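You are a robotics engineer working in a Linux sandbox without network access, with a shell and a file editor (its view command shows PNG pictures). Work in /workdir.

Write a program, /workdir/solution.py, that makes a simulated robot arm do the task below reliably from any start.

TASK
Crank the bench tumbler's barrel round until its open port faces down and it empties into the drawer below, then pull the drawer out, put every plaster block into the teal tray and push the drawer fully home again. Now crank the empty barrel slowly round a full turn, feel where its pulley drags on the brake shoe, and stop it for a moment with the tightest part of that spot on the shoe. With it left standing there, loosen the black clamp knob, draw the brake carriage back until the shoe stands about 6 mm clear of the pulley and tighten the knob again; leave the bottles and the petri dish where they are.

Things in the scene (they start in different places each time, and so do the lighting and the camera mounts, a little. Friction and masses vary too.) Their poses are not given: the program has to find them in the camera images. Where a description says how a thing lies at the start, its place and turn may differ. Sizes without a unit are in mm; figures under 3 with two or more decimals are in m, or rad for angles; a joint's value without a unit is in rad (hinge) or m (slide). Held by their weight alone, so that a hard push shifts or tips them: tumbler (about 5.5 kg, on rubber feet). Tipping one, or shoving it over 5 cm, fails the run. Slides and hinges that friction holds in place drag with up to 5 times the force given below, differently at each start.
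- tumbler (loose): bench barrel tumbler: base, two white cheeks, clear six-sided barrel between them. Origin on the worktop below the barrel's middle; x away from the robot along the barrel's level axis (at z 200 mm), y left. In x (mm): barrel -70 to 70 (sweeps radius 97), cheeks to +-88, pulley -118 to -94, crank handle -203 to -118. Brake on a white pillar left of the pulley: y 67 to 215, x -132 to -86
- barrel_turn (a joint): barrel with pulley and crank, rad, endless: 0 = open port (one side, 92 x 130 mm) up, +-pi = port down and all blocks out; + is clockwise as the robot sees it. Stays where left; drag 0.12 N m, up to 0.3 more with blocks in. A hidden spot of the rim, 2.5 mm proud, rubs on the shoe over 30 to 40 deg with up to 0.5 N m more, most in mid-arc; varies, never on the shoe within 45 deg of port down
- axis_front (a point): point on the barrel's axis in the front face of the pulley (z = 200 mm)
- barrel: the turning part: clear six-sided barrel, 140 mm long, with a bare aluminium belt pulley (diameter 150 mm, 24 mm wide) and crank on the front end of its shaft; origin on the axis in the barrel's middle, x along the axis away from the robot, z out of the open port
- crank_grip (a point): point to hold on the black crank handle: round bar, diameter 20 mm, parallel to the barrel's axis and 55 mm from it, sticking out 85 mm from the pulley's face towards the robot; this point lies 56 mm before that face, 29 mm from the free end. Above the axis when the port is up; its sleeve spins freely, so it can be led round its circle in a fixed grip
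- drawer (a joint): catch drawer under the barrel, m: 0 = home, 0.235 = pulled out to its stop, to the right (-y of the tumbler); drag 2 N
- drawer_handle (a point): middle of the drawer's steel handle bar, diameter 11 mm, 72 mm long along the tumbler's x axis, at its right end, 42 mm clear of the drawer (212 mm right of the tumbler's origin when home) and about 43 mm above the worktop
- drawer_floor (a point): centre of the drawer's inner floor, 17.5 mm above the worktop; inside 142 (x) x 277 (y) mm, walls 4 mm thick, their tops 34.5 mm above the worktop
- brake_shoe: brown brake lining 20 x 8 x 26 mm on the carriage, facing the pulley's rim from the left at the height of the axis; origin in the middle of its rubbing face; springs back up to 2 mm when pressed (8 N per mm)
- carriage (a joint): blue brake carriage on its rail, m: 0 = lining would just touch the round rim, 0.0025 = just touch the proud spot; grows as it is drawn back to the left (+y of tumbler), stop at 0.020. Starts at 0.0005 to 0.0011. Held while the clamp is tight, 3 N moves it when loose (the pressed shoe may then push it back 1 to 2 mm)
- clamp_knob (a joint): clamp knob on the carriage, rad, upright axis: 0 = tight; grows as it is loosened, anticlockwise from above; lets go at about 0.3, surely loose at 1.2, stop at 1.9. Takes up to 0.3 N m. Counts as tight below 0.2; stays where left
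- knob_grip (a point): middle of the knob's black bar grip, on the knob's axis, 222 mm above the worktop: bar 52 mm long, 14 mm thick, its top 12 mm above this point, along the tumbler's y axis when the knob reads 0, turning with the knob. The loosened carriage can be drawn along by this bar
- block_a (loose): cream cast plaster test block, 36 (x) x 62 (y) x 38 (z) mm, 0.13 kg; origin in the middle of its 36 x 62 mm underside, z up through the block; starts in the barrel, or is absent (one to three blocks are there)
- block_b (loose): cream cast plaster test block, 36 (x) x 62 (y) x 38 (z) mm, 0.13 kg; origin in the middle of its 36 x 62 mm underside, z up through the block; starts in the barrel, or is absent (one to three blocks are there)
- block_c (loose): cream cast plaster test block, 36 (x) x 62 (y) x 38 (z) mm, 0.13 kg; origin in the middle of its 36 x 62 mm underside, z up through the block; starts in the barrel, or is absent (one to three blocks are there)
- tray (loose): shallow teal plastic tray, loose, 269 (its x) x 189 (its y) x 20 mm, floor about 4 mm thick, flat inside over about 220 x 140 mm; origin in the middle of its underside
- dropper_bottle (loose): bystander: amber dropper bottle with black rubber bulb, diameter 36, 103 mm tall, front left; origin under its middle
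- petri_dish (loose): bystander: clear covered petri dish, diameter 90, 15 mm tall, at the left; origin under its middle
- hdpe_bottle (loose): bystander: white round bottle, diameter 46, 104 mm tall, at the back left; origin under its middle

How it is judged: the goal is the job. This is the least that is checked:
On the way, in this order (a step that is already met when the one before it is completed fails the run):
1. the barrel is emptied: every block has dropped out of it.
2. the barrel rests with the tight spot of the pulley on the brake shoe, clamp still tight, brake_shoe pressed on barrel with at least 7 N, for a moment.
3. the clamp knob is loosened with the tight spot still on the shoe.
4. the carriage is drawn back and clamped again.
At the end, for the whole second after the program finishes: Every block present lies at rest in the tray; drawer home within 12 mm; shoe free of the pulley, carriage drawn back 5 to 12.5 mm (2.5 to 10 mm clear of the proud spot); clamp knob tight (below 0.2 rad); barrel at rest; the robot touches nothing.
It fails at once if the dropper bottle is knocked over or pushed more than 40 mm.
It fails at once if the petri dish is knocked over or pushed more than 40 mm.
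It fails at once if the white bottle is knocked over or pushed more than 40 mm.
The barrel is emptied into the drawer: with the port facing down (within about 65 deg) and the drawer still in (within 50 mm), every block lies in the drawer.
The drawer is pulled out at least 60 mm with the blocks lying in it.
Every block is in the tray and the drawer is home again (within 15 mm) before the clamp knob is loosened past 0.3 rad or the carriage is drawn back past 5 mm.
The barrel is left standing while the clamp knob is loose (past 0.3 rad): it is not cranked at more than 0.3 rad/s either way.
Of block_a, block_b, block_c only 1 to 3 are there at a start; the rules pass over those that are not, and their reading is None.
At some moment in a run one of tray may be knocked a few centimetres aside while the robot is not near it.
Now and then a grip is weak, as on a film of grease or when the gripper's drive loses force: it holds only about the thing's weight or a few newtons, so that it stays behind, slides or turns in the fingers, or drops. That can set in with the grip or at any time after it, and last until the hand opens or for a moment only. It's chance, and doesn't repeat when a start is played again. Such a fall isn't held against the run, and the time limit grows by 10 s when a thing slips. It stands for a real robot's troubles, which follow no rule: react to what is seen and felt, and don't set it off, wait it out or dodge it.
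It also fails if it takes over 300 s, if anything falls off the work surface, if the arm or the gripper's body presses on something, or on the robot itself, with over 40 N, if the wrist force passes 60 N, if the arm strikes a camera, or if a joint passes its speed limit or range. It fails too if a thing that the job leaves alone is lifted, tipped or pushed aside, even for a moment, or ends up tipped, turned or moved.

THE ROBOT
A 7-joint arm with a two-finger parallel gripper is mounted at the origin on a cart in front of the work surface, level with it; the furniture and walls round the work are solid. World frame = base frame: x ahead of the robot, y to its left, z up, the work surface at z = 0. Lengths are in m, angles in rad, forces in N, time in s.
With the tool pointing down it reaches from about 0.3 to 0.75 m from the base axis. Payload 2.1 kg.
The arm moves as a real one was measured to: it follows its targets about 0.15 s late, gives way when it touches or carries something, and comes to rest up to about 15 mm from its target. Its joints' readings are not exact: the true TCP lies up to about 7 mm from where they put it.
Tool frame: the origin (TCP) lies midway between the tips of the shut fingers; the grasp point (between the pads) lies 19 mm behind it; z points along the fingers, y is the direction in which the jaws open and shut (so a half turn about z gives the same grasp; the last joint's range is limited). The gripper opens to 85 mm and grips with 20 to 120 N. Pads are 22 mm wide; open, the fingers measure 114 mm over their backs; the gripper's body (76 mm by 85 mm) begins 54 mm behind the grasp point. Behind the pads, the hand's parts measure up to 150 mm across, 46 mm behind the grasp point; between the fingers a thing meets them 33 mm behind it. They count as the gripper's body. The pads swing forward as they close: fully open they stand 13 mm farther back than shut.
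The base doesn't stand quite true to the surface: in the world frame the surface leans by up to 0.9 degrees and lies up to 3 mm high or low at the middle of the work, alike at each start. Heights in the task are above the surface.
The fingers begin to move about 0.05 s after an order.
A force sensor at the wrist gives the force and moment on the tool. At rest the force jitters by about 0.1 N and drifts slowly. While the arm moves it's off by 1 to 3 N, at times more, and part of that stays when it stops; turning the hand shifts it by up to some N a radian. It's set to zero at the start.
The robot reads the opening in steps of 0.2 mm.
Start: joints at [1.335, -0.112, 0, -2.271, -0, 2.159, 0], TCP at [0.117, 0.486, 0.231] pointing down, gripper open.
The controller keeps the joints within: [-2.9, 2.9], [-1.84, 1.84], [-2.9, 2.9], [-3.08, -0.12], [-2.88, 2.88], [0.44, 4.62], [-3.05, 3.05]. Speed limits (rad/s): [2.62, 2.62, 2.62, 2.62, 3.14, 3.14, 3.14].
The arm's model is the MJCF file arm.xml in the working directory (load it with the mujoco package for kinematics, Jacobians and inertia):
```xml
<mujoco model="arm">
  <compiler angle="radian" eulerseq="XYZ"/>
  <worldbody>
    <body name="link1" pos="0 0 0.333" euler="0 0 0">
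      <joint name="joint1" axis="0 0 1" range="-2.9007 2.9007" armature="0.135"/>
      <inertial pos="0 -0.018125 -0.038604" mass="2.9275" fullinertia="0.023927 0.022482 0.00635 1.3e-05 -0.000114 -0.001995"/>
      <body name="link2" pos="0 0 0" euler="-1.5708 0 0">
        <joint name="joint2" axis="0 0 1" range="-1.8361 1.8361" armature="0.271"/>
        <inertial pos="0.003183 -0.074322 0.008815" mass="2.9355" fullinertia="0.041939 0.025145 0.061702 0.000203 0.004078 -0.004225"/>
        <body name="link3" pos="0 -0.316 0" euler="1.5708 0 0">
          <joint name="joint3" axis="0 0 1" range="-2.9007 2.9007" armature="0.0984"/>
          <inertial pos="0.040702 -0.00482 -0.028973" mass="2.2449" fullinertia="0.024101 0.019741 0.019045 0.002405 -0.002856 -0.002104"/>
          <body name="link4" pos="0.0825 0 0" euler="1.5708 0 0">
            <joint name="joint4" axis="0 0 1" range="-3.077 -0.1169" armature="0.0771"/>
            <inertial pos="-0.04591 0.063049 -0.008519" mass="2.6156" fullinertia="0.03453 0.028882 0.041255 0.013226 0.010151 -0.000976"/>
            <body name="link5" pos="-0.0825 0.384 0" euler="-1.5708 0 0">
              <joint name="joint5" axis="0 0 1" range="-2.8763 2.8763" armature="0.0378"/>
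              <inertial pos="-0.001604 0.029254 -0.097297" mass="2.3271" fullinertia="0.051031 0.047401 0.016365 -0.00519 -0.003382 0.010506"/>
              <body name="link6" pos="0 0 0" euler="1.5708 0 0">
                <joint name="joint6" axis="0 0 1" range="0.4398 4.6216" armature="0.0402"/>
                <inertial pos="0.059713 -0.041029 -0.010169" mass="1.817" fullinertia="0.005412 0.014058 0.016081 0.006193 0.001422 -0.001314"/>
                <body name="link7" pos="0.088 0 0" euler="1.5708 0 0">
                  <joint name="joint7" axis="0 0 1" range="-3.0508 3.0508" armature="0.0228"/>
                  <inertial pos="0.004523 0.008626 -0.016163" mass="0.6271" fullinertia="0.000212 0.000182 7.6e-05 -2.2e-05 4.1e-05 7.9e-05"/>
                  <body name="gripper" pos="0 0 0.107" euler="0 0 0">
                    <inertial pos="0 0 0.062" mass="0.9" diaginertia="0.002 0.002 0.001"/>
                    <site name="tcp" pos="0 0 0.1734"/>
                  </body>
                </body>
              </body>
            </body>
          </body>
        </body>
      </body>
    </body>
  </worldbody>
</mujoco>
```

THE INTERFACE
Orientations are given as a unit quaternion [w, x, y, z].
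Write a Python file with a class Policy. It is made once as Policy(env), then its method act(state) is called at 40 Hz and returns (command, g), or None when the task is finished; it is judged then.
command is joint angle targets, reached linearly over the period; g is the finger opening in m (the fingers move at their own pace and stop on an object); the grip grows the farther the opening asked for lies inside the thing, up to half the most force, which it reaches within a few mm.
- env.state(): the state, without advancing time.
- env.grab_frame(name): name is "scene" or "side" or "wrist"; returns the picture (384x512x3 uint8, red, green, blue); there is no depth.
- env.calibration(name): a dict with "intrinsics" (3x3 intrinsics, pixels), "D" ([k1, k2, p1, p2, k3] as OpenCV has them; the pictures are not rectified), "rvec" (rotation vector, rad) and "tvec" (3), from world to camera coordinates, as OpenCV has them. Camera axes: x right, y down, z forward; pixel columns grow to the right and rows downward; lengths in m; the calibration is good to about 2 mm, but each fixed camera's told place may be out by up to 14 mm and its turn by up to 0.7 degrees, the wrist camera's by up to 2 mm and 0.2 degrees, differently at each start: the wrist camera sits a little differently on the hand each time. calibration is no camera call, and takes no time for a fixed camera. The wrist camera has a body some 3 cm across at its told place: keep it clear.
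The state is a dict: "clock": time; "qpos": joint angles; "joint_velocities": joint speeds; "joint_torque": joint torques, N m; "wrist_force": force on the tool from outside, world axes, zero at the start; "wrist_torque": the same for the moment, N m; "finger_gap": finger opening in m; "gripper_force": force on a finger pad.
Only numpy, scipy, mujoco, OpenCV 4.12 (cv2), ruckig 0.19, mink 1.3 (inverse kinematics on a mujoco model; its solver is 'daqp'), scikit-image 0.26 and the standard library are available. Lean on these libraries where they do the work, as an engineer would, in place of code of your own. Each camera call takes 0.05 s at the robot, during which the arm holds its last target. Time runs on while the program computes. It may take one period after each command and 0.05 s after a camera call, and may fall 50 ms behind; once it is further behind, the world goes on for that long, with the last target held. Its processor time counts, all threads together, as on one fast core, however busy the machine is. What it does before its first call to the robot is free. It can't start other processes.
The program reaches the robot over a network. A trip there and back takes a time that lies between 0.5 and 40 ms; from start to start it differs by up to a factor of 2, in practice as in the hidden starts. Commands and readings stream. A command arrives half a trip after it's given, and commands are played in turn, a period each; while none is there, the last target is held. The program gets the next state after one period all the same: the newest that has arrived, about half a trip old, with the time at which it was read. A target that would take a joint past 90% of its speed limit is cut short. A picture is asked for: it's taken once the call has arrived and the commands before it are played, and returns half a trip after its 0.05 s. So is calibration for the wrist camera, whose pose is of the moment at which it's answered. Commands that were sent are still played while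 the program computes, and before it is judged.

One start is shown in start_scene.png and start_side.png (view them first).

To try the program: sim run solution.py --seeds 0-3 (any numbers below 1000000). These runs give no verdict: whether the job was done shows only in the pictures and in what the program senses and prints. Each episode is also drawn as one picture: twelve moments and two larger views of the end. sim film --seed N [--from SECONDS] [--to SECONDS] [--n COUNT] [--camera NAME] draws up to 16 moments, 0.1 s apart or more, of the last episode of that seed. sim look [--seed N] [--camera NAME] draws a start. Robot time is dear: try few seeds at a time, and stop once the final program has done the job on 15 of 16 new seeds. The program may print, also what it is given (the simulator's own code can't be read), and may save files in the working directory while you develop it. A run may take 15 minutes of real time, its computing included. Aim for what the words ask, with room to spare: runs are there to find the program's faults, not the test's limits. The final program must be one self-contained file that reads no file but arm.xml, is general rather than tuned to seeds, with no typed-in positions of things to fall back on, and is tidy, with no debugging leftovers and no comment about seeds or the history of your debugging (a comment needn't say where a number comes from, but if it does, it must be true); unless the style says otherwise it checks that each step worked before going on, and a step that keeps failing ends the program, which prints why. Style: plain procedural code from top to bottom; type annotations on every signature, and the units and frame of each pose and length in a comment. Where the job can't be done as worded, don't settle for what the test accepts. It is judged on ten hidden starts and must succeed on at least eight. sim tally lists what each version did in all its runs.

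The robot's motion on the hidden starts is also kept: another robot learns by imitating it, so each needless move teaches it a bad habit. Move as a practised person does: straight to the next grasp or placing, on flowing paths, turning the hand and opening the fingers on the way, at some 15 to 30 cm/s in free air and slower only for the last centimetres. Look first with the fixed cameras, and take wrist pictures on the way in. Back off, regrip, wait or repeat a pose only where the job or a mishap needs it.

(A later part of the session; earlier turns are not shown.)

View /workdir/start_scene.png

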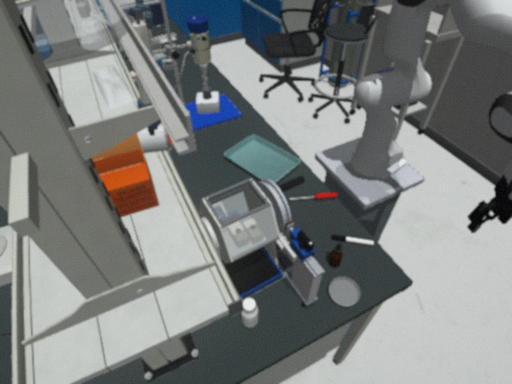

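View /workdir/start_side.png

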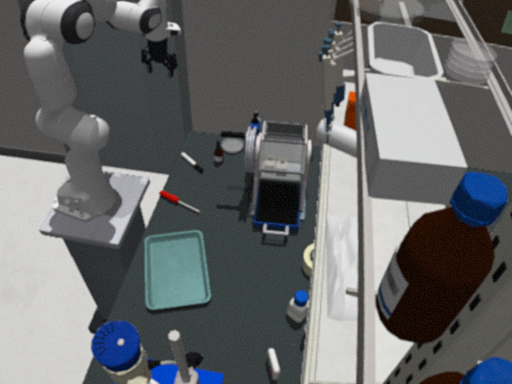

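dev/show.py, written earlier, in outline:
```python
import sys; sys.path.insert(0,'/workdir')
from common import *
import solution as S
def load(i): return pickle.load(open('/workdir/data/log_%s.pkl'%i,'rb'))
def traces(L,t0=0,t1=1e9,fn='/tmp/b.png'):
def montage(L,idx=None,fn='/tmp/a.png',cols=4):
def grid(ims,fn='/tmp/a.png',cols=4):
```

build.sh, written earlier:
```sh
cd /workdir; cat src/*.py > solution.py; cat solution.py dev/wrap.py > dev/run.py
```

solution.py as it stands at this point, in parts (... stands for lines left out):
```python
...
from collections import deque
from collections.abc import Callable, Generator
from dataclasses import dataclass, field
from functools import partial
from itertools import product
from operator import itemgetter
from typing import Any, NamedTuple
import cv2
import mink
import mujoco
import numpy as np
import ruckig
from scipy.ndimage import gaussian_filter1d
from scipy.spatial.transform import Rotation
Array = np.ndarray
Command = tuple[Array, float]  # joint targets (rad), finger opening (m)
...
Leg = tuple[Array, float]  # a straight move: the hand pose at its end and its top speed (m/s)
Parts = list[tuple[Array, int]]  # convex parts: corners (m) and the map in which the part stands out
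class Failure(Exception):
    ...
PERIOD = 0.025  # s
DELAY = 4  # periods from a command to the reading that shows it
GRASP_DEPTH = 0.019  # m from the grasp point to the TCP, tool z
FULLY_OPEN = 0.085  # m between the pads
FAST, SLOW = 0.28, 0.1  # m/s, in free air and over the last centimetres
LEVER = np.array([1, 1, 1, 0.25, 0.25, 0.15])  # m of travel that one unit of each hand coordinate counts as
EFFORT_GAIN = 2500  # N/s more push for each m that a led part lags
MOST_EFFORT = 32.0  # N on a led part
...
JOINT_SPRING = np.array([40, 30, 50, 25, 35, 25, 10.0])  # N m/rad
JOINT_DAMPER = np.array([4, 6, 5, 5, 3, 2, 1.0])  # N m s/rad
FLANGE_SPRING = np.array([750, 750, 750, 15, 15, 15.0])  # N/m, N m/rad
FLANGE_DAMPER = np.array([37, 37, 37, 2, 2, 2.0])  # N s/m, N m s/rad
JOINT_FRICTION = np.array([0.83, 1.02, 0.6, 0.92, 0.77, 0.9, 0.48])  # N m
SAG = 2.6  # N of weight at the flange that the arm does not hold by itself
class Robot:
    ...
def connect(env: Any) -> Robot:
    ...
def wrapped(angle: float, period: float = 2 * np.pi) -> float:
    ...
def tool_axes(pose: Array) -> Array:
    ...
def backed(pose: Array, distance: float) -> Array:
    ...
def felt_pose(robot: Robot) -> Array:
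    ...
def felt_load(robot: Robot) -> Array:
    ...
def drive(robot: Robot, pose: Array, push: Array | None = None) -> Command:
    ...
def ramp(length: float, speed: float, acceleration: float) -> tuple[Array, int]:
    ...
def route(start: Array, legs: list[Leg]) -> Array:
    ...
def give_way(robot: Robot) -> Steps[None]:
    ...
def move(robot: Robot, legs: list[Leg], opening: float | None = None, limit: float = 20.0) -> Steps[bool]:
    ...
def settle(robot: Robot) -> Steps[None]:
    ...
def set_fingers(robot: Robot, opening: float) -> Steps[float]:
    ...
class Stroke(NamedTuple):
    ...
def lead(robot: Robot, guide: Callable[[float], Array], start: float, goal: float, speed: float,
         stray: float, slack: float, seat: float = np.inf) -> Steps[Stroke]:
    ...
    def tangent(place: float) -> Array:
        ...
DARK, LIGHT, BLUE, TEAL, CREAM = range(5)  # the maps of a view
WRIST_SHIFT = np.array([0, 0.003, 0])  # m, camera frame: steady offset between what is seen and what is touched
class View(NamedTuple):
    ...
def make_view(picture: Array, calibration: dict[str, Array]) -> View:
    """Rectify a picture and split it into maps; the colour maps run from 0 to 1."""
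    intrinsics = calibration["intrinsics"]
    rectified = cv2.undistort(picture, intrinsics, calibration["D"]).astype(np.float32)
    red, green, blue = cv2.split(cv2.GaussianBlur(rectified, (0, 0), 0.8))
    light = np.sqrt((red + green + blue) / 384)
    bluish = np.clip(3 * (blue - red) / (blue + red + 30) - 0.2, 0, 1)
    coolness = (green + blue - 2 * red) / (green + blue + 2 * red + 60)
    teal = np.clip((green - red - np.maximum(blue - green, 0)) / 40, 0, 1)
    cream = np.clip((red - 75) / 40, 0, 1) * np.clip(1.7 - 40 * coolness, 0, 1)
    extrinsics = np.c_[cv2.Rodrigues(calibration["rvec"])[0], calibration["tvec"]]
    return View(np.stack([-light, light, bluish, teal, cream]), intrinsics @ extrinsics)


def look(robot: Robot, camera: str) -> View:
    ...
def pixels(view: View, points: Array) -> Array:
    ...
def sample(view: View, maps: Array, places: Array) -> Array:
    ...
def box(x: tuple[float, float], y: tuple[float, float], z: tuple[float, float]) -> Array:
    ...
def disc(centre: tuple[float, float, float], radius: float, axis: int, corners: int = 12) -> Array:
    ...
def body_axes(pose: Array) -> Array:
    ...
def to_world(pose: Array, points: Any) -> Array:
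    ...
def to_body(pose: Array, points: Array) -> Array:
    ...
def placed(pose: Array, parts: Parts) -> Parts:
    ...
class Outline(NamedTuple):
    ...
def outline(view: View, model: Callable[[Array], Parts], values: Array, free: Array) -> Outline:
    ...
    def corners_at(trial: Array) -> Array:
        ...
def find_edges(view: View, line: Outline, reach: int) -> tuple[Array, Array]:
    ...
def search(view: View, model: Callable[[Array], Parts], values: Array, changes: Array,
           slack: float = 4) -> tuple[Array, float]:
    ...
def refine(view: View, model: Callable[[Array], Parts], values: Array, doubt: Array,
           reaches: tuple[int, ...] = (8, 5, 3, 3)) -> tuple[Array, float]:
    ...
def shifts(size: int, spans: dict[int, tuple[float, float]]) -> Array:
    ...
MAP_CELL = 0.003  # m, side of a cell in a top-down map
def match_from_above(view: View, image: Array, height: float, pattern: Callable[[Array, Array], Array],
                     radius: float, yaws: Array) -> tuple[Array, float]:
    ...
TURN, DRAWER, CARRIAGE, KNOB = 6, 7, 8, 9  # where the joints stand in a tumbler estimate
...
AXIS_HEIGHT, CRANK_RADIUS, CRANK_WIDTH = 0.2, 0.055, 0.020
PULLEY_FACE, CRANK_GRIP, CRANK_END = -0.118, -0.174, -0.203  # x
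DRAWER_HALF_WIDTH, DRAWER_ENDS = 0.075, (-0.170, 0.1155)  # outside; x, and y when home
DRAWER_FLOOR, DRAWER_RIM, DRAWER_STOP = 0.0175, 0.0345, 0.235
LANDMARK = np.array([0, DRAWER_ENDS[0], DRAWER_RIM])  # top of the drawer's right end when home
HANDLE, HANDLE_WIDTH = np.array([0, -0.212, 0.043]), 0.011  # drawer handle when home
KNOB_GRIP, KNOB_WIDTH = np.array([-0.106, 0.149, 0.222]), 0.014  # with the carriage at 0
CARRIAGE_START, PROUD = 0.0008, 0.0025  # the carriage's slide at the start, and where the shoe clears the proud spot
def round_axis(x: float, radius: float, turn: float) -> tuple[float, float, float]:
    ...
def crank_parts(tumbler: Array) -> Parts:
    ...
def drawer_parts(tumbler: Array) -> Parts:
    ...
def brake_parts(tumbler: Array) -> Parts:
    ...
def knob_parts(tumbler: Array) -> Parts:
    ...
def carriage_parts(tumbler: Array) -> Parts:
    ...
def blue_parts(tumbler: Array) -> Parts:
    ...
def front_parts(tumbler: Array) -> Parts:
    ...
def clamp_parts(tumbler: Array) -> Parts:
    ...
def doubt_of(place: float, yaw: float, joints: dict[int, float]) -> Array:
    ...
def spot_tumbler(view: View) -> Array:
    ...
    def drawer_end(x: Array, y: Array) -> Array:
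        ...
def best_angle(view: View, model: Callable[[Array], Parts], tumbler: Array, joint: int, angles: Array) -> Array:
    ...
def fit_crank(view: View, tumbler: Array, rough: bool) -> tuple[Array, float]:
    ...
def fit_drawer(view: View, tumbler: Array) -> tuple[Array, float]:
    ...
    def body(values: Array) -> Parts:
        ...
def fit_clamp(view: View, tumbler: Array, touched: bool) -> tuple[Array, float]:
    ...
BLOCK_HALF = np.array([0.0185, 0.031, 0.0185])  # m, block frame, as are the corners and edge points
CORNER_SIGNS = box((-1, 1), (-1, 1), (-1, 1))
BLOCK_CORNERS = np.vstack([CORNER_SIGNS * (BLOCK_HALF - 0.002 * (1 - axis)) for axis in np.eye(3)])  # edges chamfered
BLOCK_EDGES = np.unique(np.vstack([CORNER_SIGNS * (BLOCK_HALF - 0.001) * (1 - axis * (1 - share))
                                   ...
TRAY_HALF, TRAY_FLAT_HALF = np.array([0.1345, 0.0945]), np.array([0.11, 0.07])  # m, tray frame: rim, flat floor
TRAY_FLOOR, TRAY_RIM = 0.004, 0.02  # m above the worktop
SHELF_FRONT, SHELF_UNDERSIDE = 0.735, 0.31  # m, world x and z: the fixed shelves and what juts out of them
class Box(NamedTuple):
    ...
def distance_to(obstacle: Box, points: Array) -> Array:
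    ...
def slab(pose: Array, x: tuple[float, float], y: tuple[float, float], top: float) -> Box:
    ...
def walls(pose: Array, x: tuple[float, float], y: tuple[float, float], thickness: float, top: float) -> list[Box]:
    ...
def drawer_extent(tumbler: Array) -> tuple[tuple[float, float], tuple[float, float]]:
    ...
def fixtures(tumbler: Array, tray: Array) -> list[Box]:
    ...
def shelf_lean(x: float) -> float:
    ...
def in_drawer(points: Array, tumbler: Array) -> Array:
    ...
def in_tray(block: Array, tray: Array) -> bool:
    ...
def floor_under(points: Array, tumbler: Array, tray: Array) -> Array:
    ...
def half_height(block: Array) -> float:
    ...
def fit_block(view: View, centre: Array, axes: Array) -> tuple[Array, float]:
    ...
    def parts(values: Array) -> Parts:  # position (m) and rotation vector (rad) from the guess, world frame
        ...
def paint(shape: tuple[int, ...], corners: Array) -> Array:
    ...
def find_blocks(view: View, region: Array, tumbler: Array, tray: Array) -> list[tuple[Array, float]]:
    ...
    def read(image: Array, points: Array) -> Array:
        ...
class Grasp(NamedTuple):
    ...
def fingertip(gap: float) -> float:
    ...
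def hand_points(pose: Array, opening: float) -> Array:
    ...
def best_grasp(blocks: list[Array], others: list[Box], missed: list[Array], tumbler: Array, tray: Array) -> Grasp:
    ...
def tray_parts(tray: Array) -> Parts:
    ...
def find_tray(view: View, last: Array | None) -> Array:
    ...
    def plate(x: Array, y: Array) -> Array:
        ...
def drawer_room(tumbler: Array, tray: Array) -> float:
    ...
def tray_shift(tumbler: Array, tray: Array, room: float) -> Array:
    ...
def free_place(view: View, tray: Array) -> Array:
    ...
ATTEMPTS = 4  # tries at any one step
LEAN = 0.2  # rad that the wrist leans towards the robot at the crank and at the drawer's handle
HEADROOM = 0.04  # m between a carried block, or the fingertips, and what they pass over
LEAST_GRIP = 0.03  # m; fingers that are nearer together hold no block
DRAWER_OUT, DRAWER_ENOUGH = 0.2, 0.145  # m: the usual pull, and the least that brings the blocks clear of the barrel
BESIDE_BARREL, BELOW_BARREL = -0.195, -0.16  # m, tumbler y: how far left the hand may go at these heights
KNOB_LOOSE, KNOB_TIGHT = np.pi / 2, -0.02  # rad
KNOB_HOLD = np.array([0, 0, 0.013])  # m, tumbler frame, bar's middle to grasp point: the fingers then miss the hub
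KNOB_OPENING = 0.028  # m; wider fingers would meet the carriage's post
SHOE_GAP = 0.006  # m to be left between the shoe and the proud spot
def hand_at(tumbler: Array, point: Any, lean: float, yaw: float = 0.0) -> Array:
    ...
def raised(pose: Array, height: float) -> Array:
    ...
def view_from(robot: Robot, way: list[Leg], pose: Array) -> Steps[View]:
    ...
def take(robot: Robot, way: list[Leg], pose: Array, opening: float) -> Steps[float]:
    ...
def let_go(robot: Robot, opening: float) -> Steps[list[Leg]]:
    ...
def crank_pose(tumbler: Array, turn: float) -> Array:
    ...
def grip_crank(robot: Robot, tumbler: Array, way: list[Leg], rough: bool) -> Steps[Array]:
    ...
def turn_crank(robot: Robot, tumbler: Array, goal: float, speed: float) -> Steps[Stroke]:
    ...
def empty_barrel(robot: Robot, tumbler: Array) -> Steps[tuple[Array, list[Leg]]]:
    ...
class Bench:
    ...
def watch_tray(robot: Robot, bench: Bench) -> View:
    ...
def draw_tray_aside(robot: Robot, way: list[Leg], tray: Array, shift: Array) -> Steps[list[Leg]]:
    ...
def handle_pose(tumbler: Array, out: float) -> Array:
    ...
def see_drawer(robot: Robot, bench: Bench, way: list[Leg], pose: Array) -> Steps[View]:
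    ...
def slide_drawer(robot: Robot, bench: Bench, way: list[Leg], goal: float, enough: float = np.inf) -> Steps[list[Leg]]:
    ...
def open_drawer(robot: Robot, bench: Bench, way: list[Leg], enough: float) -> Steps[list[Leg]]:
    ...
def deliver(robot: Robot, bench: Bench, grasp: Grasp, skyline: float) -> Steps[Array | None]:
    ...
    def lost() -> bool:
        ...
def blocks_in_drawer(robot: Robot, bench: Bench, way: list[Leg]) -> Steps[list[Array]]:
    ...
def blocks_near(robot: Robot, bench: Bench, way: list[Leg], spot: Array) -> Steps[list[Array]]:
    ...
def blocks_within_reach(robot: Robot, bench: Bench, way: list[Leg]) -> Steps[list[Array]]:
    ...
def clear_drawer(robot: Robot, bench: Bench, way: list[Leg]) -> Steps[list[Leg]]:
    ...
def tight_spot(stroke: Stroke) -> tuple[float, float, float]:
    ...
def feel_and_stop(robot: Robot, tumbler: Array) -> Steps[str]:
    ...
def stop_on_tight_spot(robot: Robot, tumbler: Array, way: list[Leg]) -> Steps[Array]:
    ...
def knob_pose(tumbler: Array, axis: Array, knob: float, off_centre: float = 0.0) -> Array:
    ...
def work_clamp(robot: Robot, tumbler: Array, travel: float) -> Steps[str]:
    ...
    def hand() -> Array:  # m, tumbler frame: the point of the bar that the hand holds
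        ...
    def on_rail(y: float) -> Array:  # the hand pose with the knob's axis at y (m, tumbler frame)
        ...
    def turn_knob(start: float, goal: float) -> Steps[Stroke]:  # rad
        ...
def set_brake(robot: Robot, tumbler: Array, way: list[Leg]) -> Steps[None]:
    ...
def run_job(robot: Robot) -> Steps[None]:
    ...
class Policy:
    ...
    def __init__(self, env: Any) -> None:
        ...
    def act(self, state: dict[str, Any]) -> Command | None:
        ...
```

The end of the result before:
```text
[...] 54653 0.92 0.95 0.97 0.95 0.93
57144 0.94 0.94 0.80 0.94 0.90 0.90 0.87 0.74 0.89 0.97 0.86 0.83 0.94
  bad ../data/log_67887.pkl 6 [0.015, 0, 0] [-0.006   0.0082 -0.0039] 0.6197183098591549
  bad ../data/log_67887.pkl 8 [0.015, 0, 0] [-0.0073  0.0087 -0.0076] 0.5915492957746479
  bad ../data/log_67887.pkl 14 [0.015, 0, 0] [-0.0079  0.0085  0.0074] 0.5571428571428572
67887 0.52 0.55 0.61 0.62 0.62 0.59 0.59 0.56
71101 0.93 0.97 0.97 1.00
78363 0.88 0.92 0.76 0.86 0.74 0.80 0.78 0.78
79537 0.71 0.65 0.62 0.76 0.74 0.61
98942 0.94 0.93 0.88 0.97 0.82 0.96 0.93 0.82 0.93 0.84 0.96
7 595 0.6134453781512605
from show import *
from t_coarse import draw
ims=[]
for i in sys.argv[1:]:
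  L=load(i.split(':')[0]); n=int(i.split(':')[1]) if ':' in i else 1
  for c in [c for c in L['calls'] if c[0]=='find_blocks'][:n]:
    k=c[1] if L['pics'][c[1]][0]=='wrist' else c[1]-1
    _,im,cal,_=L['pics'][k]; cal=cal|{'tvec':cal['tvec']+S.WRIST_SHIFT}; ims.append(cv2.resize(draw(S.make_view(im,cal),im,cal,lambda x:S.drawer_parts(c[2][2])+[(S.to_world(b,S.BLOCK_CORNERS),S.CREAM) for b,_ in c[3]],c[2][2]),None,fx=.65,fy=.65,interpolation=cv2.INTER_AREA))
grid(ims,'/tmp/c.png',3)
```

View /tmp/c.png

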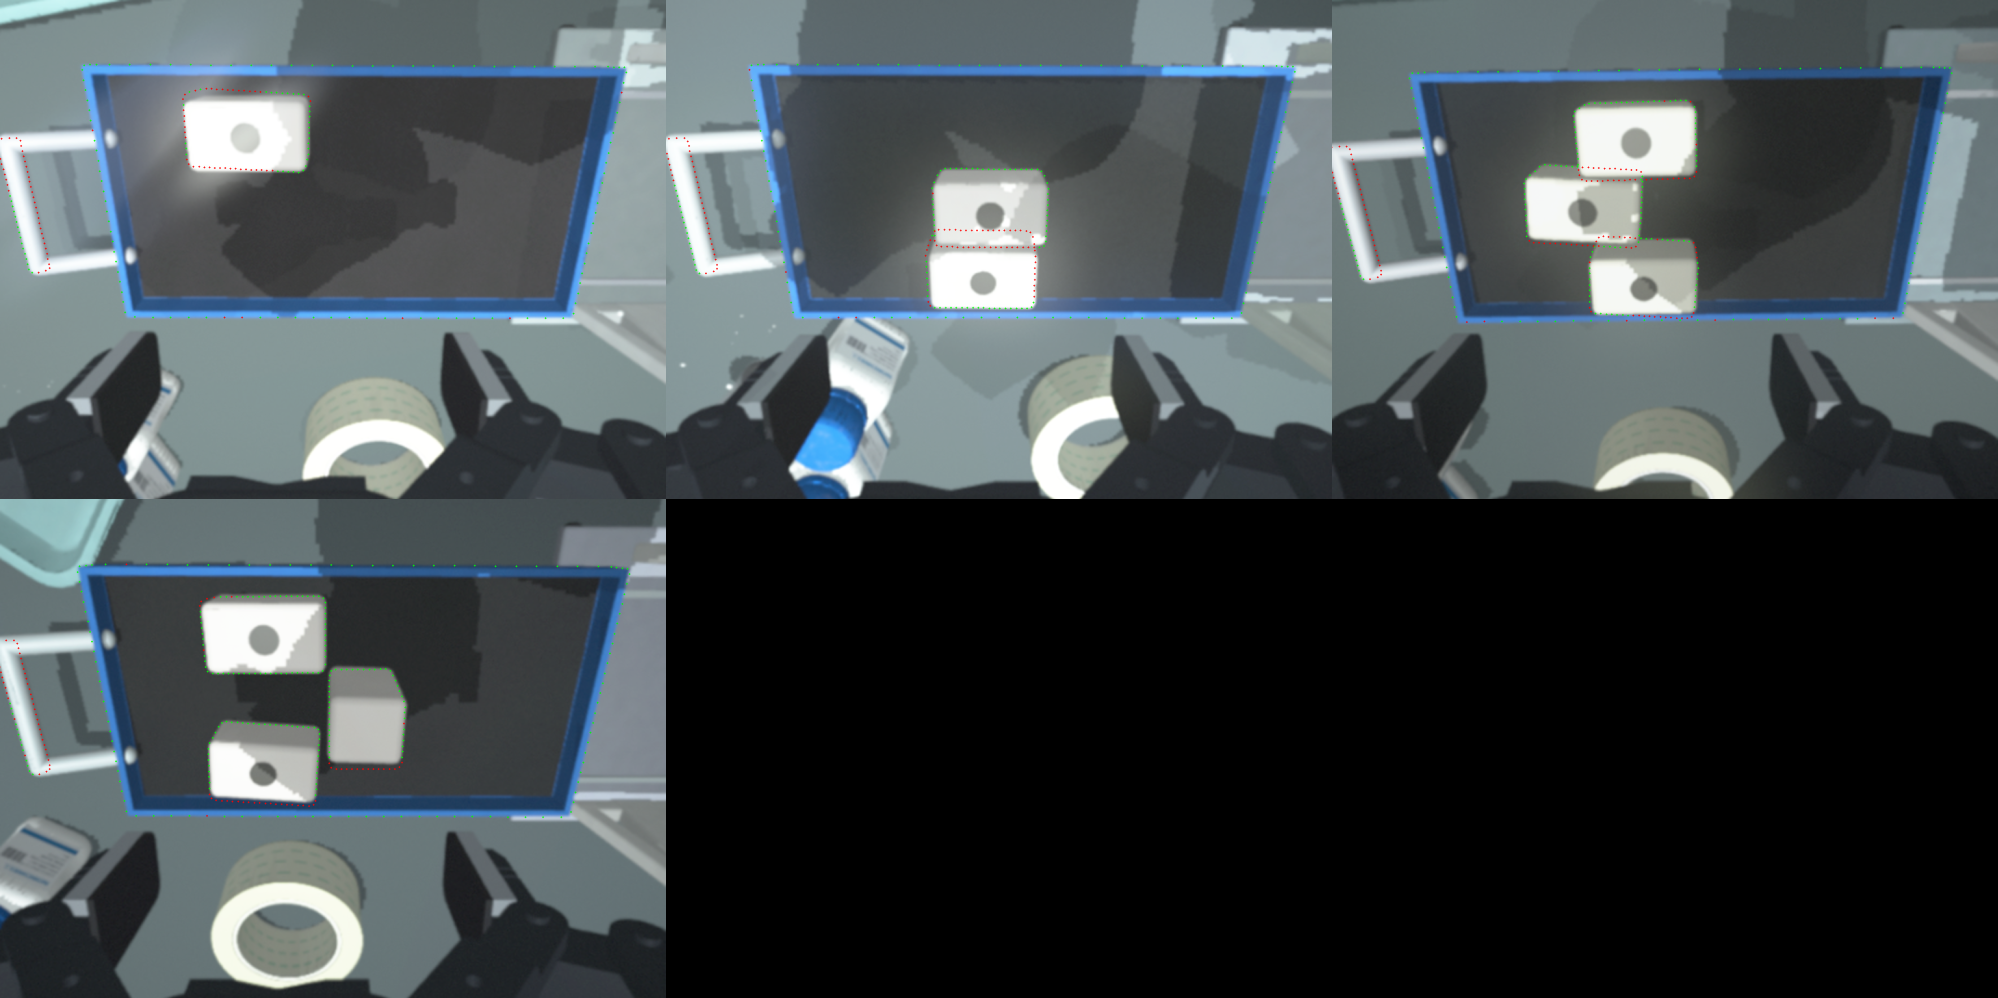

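```bash
cd /workdir/dev && cat > stress.py <<'E'
from show import *
import glob,collections
def glare(im,k):
    hot=np.clip((im.astype(np.float32)-200)/55,0,1)*255
    return im+k*cv2.GaussianBlur(hot,(0,0),22)
FX={'glare.25':lambda im:glare(im,.25),'glare.5':lambda im:glare(im,.5),'dark.7':lambda im:im*.7,'bright1.25':lambda im:im*1.25,'cool':lambda im:im*[.96,1,1.04],'warm':lambda im:im*[1.05,1,.95]}
res=collections.defaultdict(list)
for fn in sorted(glob.glob('../data/log_*.pkl')):
    L=pickle.load(open(fn,'rb')); P=L['pics']
    def V(i,f):
        n,im,c,_=P[i]; return S.make_view(np.clip(f(im),0,255).astype(np.uint8),c|{'tvec':c['tvec']+S.WRIST_SHIFT*(n=='wrist')})
    same=lambda im:im
    for name,i,a,r,_,_ in L['calls']:
        if name not in('find_blocks','spot_tumbler','fit_crank','fit_drawer','fit_clamp','find_tray'): continue
        if name=='find_blocks' and P[i][0]!='wrist': continue
        if name=='find_tray':
            if P[i][3]>9: continue
            a=[None,None]
        try: ref=getattr(S,name)(V(i,same),*a[1:])
        except TypeError: continue
        for k,f in FX.items():
            try: g=getattr(S,name)(V(i,f),*a[1:])
            except S.Failure as e: res[name,k].append(fn[-9:-4]+' FAIL'); continue
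            if name=='find_blocks':
                ok=len(g)==len(ref) and all(min(np.linalg.norm(b[:2]-c[:2]) for c,_ in g)<.006 for b,_ in ref); d='%d/%d'%(len(g),len(ref))
            elif name in('spot_tumbler','find_tray'): ok=np.linalg.norm(g[:2]-ref[:2])<.015; d=str((g-ref)[:2].round(3))
            else:
                e=g[0]-ref[0]; ok=np.linalg.norm(e[:2])<.003 and abs(e[6])<.05 and abs(e[7])<.003 and abs(e[8])<.001 and abs(e[9])<.07 and g[1]>{'fit_crank':.35,'fit_drawer':.2,'fit_clamp':.25}[name]; d=str(e[[0,1,6,7,8,9]].round(3))+'%.2f'%g[1]
            res[name,k].append('' if ok else '%s:%d %s'%(fn[-9:-4],i,d))
for k,v in sorted(res.items()): print(k,len(v),[x for x in v if x])
E
time python stress.py
```

```text
('find_blocks', 'bright1.25') 26 ['24650:4 1/2', '46167:7 1/1', '57144:17 3/1', '67887:5 1/2', '79537:5 2/1']
('find_blocks', 'cool') 26 ['08005:4 1/3', '19223:4 0/3', '19223:15 0/1', '24650:4 1/2', '67887:5 0/2']
('find_blocks', 'dark.7') 26 ['08005:4 1/3', '18807:10 2/2', '25192:4 0/1', '98942:5 2/3', '98942:9 1/2']
('find_blocks', 'glare.25') 26 ['79537:5 1/1']
('find_blocks', 'glare.5') 26 ['24650:4 2/2', '67887:5 2/2', '98942:9 2/2']
('find_blocks', 'warm') 26 ['67887:5 2/2', '79537:5 2/1']
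('find_tray', 'bright1.25') 14 []
('find_tray', 'cool') 14 []
('find_tray', 'dark.7') 14 []
('find_tray', 'glare.25') 14 []
('find_tray', 'glare.5') 14 []
('find_tray', 'warm') 14 []
('fit_crank', 'bright1.25') 35 []
('fit_crank', 'cool') 35 []
('fit_crank', 'dark.7') 35 []
('fit_crank', 'glare.25') 35 []
('fit_crank', 'glare.5') 35 []
('fit_crank', 'warm') 35 []
('fit_drawer', 'bright1.25') 37 []
('fit_drawer', 'cool') 37 []
('fit_drawer', 'dark.7') 37 []
('fit_drawer', 'glare.25') 37 []
('fit_drawer', 'glare.5') 37 []
('fit_drawer', 'warm') 37 []
('spot_tumbler', 'bright1.25') 16 []
('spot_tumbler', 'cool') 16 []
('spot_tumbler', 'dark.7') 16 []
('spot_tumbler', 'glare.25') 16 []
('spot_tumbler', 'glare.5') 16 []
('spot_tumbler', 'warm') 16 []

real	1m20.634s
user	1m23.018s
sys	0m4.891s
```

```bash
cd /workdir/dev && cat > colour.py <<'E'
from show import *
import glob
for fn in sorted(glob.glob('../data/log_*.pkl')):
    L=pickle.load(open(fn,'rb')); P=L['pics']
    for name,i,a,r,_,_ in L['calls']:
        if name!='find_blocks' or not r: continue
        k=i if P[i][0]=='wrist' else i-1
        n,im,c,_=P[k]; v=S.make_view(im,c|{'tvec':c['tvec']+S.WRIST_SHIFT})
        R,G,B=cv2.split(cv2.GaussianBlur(cv2.undistort(im,c['intrinsics'],c['D']).astype(np.float32),(0,0),.8)); cool=(G+B-2*R)/(G+B+2*R+60)
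        sh=R.shape; blk=sum(S.paint(sh,S.pixels(v,S.to_world(b,S.BLOCK_CORNERS))) for b,_ in r)>0
        x,y=S.drawer_extent(a[2]); dr=S.paint(sh,S.pixels(v,S.to_world(a[2],S.box((x[0]+.012,x[1]-.012),(y[0]+.012,y[1]-.03),(.0175,.0175)))))>0
        er=cv2.erode(blk.astype(np.uint8),np.ones((7,7)))>0; fl=dr&~(cv2.dilate(blk.astype(np.uint8),np.ones((9,9)))>0)
        lit=R>np.median(R)*.8; top=lit&(cool>np.percentile(cool[lit],35))&(cool<np.percentile(cool[lit],85))
        p=lambda z,q:np.percentile(z,q).round(3) if len(z) else None
        print(fn[-9:-4],k,'N' if k!=i else ' ','R med %3.0f p75 %3.0f'%(np.median(R),np.percentile(R,75)),'cool med',p(cool[lit],[25,50,75]),'| blk R',p(R[er],[8,20]).round(),'cool',p(cool[er],[50,92]),'| floor R',p(R[fl],[50,98]).round() if fl.any() else '')
E
python colour.py
```

```text
08005 4   R med  72 p75  96 cool med [0.018 0.069 0.073] | blk R [109. 131.] cool [-0.003  0.   ] | floor R [40. 42.]
08005 10   R med  67 p75 110 cool med [0.027 0.069 0.073] | blk R [138. 140.] cool [-0.002  0.   ] | floor R [53. 55.]
08338 4   R med  71 p75  81 cool med [0.018 0.054 0.058] | blk R [146. 194.] cool [-0.01  -0.009] | floor R [42. 64.]
18807 5   R med  74 p75  92 cool med [0.015 0.054 0.055] | blk R [105. 142.] cool [-0.005  0.003] | floor R [27. 45.]
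18807 7 N R med 116 p75 125 cool med [0.037 0.055 0.058] | blk R [134. 183.] cool [-0.006  0.   ] | floor R [61. 65.]
18807 10   R med  76 p75 118 cool med [0.034 0.055 0.056] | blk R [121. 160.] cool [-0.007  0.   ] | floor R [40. 60.]
18807 12   R med  75 p75 125 cool med [0.031 0.055 0.056] | blk R [128. 145.] cool [-0.006  0.   ] | floor R [57. 64.]
19223 4   R med  95 p75 119 cool med [0.009 0.053 0.058] | blk R [129. 166.] cool [0.    0.003] | floor R [68. 71.]
19223 6 N R med 106 p75 112 cool med [0.057 0.06  0.103] | blk R [126. 155.] cool [0.    0.003] | floor R [ 63. 255.]
19223 10 N R med 111 p75 116 cool med [0.058 0.06  0.096] | blk R [102. 156.] cool [0.001 0.003] | floor R [ 66. 166.]
19223 13 N R med  99 p75 103 cool med [0.059 0.06  0.117] | blk R [ 85. 140.] cool [0.001 0.004] | floor R [ 46. 108.]
19223 15   R med  71 p75 119 cool med [0.025 0.052 0.057] | blk R [155. 166.] cool [0.    0.002] | floor R [41. 72.]
24650 4   R med  77 p75  95 cool med [0.026 0.07  0.073] | blk R [151. 188.] cool [-0.     0.001] | floor R [37. 73.]
25192 4   R med  77 p75 113 cool med [0.022 0.058 0.066] | blk R [127. 141.] cool [-0.006 -0.001] | floor R [57. 70.]
28316 5   R med  51 p75  80 cool med [0.02  0.053 0.057] | blk R [127. 165.] cool [-0.01  -0.009] | floor R [40. 42.]
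28316 9   R med  73 p75 111 cool med [0.019 0.052 0.056] | blk R [173. 179.] cool [-0.001  0.   ] | floor R [60. 62.]
45353 4   R med  75 p75 115 cool med [0.056 0.062 0.067] | blk R [126. 146.] cool [-0.001  0.001] | floor R [51. 66.]
46167 7   R med  74 p75 112 cool med [0.003 0.041 0.05 ] | blk R [157. 169.] cool [-0.014 -0.001] | floor R [65. 75.]
54653 4   R med  71 p75 120 cool med [0.03 0.06 0.07] | blk R [119. 201.] cool [-0.002  0.003] | floor R [43. 72.]
54653 6   R med  72 p75 123 cool med [0.032 0.061 0.07 ] | blk R [160. 208.] cool [-0.  0.] | floor R [45. 74.]
57144 5   R med  85 p75 103 cool med [0.001 0.042 0.044] | blk R [138. 156.] cool [-0.021 -0.006] | floor R [35. 58.]
57144 8   R med  71 p75 114 cool med [0.013 0.04  0.044] | blk R [151. 171.] cool [-0.034 -0.002] | floor R [62. 65.]
57144 10 N R med 104 p75 109 cool med [0.044 0.047 0.092] | blk R [145. 171.] cool [-0.005 -0.003] | floor R [ 58. 181.]
57144 15 N R med 116 p75 123 cool med [0.027 0.044 0.047] | blk R [170. 180.] cool [-0.001 -0.001] | floor R [68. 71.]
57144 17   R med  90 p75 145 cool med [0.014 0.041 0.044] | blk R [154. 227.] cool [-0.02 -0.  ] | floor R [81. 85.]
67887 5   R med  75 p75 117 cool med [0.034 0.07  0.074] | blk R [146. 178.] cool [0.001 0.003] | floor R [49. 88.]
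71101 4   R med  58 p75 104 cool med [0.015 0.053 0.06 ] | blk R [108. 147.] cool [-0.001  0.026] | floor R [49. 54.]
78363 5   R med  82 p75  88 cool med [0.023 0.051 0.054] | blk R [131. 154.] cool [-0.014 -0.01 ] | floor R [31. 49.]
78363 8   R med 102 p75 116 cool med [0.032 0.051 0.054] | blk R [161. 187.] cool [-0.018 -0.001] | floor R [44. 67.]
79537 5   R med  83 p75 114 cool med [0.047 0.067 0.072] | blk R [174. 209.] cool [0.    0.003] | floor R [ 45. 107.]
98942 5   R med  79 p75  87 cool med [0.031 0.063 0.068] | blk R [113. 152.] cool [-0.003  0.002] | floor R [42. 62.]
98942 9   R med  81 p75  99 cool med [0.039 0.064 0.068] | blk R [124. 166.] cool [-0.001  0.001] | floor R [50. 69.]
```

```bash
cd /workdir && cp solution.py /tmp/prev.py && python - <<'E'
s=open('src/30_vision.py').read()
a="    cream = np.clip((red - 75) / 40, 0, 1) * np.clip(1.7 - 40 * coolness, 0, 1)\n"
assert a in s
s=s.replace(a,"    exposure = float(np.percentile(red[::4, ::4], 75))\n    cream = np.clip((red - 22 - exposure / 2) / 40, 0, 1) * np.clip(1.7 - 40 * coolness, 0, 1)\n")
open('src/30_vision.py','w').write(s)
E
sh dev/build.sh; cd dev; sed -i "s/if name not in(.*): continue/if name!='find_blocks': continue/; s/'cool':lambda im:im\*\[.96,1,1.04\]/'cool':lambda im:im*[.985,1,1.015]/; s/'dark.7':lambda im:im\*.7/'dark.8':lambda im:im*.8/" stress.py; python stress.py; python - <<'E'
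from show import *
import glob,importlib.util
sp=importlib.util.spec_from_file_location('prev','/tmp/prev.py'); O=importlib.util.module_from_spec(sp); sys.modules['prev']=O; sp.loader.exec_module(O)
for fn in sorted(glob.glob('../data/log_*.pkl')):
    L=pickle.load(open(fn,'rb')); P=L['pics']
    for name,i,a,r,_,_ in L['calls']:
        if name!='find_blocks': continue
        k=i if P[i][0]=='wrist' else i-1; n,im,c,_=P[k]; c=c|{'tvec':c['tvec']+S.WRIST_SHIFT}
        try: o,g=(M.find_blocks(M.make_view(im,c),*a[1:]) for M in (O,S))
        except TypeError: continue
        print(fn[-9:-4],k,len(o),len(g),[round(1e3*min(np.linalg.norm(b[:3]-x[:3]) for x,_ in g),1) for b,_ in o],[round(s,2) for _,s in o],[round(s,2) for _,s in g])
E
```

```text
('find_blocks', 'bright1.25') 26 []
('find_blocks', 'cool') 26 []
('find_blocks', 'dark.8') 26 []
('find_blocks', 'glare.25') 26 ['24650:4 2/2', '79537:5 1/1']
('find_blocks', 'glare.5') 26 ['08338:4 2/2', '24650:4 2/2', '67887:5 2/2']
('find_blocks', 'warm') 26 ['67887:5 2/2', '79537:5 2/1']
08005 4 3 3 [np.float64(0.1), np.float64(0.3), np.float64(0.3)] [0.66, 0.94, 0.67] [0.66, 0.59, 0.68]
08005 10 1 1 [np.float64(0.1)] [0.68] [0.65]
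08338 4 2 2 [np.float64(0.7), np.float64(0.4)] [0.65, 0.68] [0.68, 0.65]
18807 5 3 3 [np.float64(0.6), np.float64(2.6), np.float64(0.7)] [0.61, 0.33, 0.52] [0.66, 0.55, 0.28]
18807 7 3 3 [np.float64(0.2), np.float64(0.3), np.float64(0.1)] [0.7, 0.37, 0.27] [0.68, 0.31, 0.29]
18807 10 2 2 [np.float64(0.0), np.float64(0.1)] [0.67, 0.64] [0.65, 0.61]
18807 12 1 1 [np.float64(0.2)] [0.66] [0.62]
19223 4 3 3 [np.float64(0.1), np.float64(0.1), np.float64(0.2)] [0.69, 0.62, 0.4] [0.67, 0.59, 0.4]
19223 6 1 1 [np.float64(0.3)] [0.96] [0.8]
19223 10 1 1 [np.float64(0.1)] [0.91] [0.83]
19223 13 2 2 [np.float64(0.0), np.float64(0.0)] [0.54, 0.81] [0.54, 0.81]
19223 15 1 1 [np.float64(0.2)] [0.66] [0.61]
24650 4 2 2 [np.float64(0.3), np.float64(0.2)] [0.67, 0.73] [0.7, 0.48]
25192 4 1 1 [np.float64(0.1)] [0.79] [0.79]
28316 5 3 3 [np.float64(0.7), np.float64(0.1), np.float64(0.3)] [0.64, 0.62, 0.41] [0.58, 0.69, 0.31]
28316 9 1 1 [np.float64(0.1)] [0.64] [0.64]
45353 4 1 1 [np.float64(0.1)] [0.68] [0.65]
46167 7 1 1 [np.float64(0.2)] [0.91] [0.88]
54653 4 2 2 [np.float64(0.3), np.float64(0.1)] [0.72, 0.9] [0.8, 0.87]
54653 6 1 1 [np.float64(0.2)] [0.78] [0.72]
57144 5 2 2 [np.float64(0.1), np.float64(0.2)] [0.65, 0.88] [0.64, 0.97]
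57144 8 2 2 [np.float64(0.1), np.float64(0.1)] [0.83, 0.96] [0.82, 0.96]
57144 10 1 1 [np.float64(0.2)] [0.71] [0.82]
57144 15 1 1 [np.float64(0.2)] [0.83] [0.79]
57144 17 1 1 [np.float64(0.3)] [0.82] [0.99]
67887 5 2 2 [np.float64(0.1), np.float64(0.3)] [0.58, 0.42] [0.63, 0.45]
71101 4 1 1 [np.float64(1.8)] [0.56] [0.86]
78363 5 3 3 [np.float64(0.0), np.float64(0.5), np.float64(0.2)] [0.59, 0.46, 0.65] [0.61, 0.55, 0.65]
78363 8 2 2 [np.float64(2.6), np.float64(0.1)] [0.78, 0.88] [0.56, 0.84]
79537 5 1 1 [np.float64(0.6)] [0.36] [0.42]
98942 5 3 3 [np.float64(0.4), np.float64(1.9), np.float64(0.3)] [0.49, 0.54, 0.64] [0.52, 0.5, 0.66]
98942 9 2 2 [np.float64(5.4), np.float64(0.2)] [0.84, 0.87] [0.58, 0.86]
```

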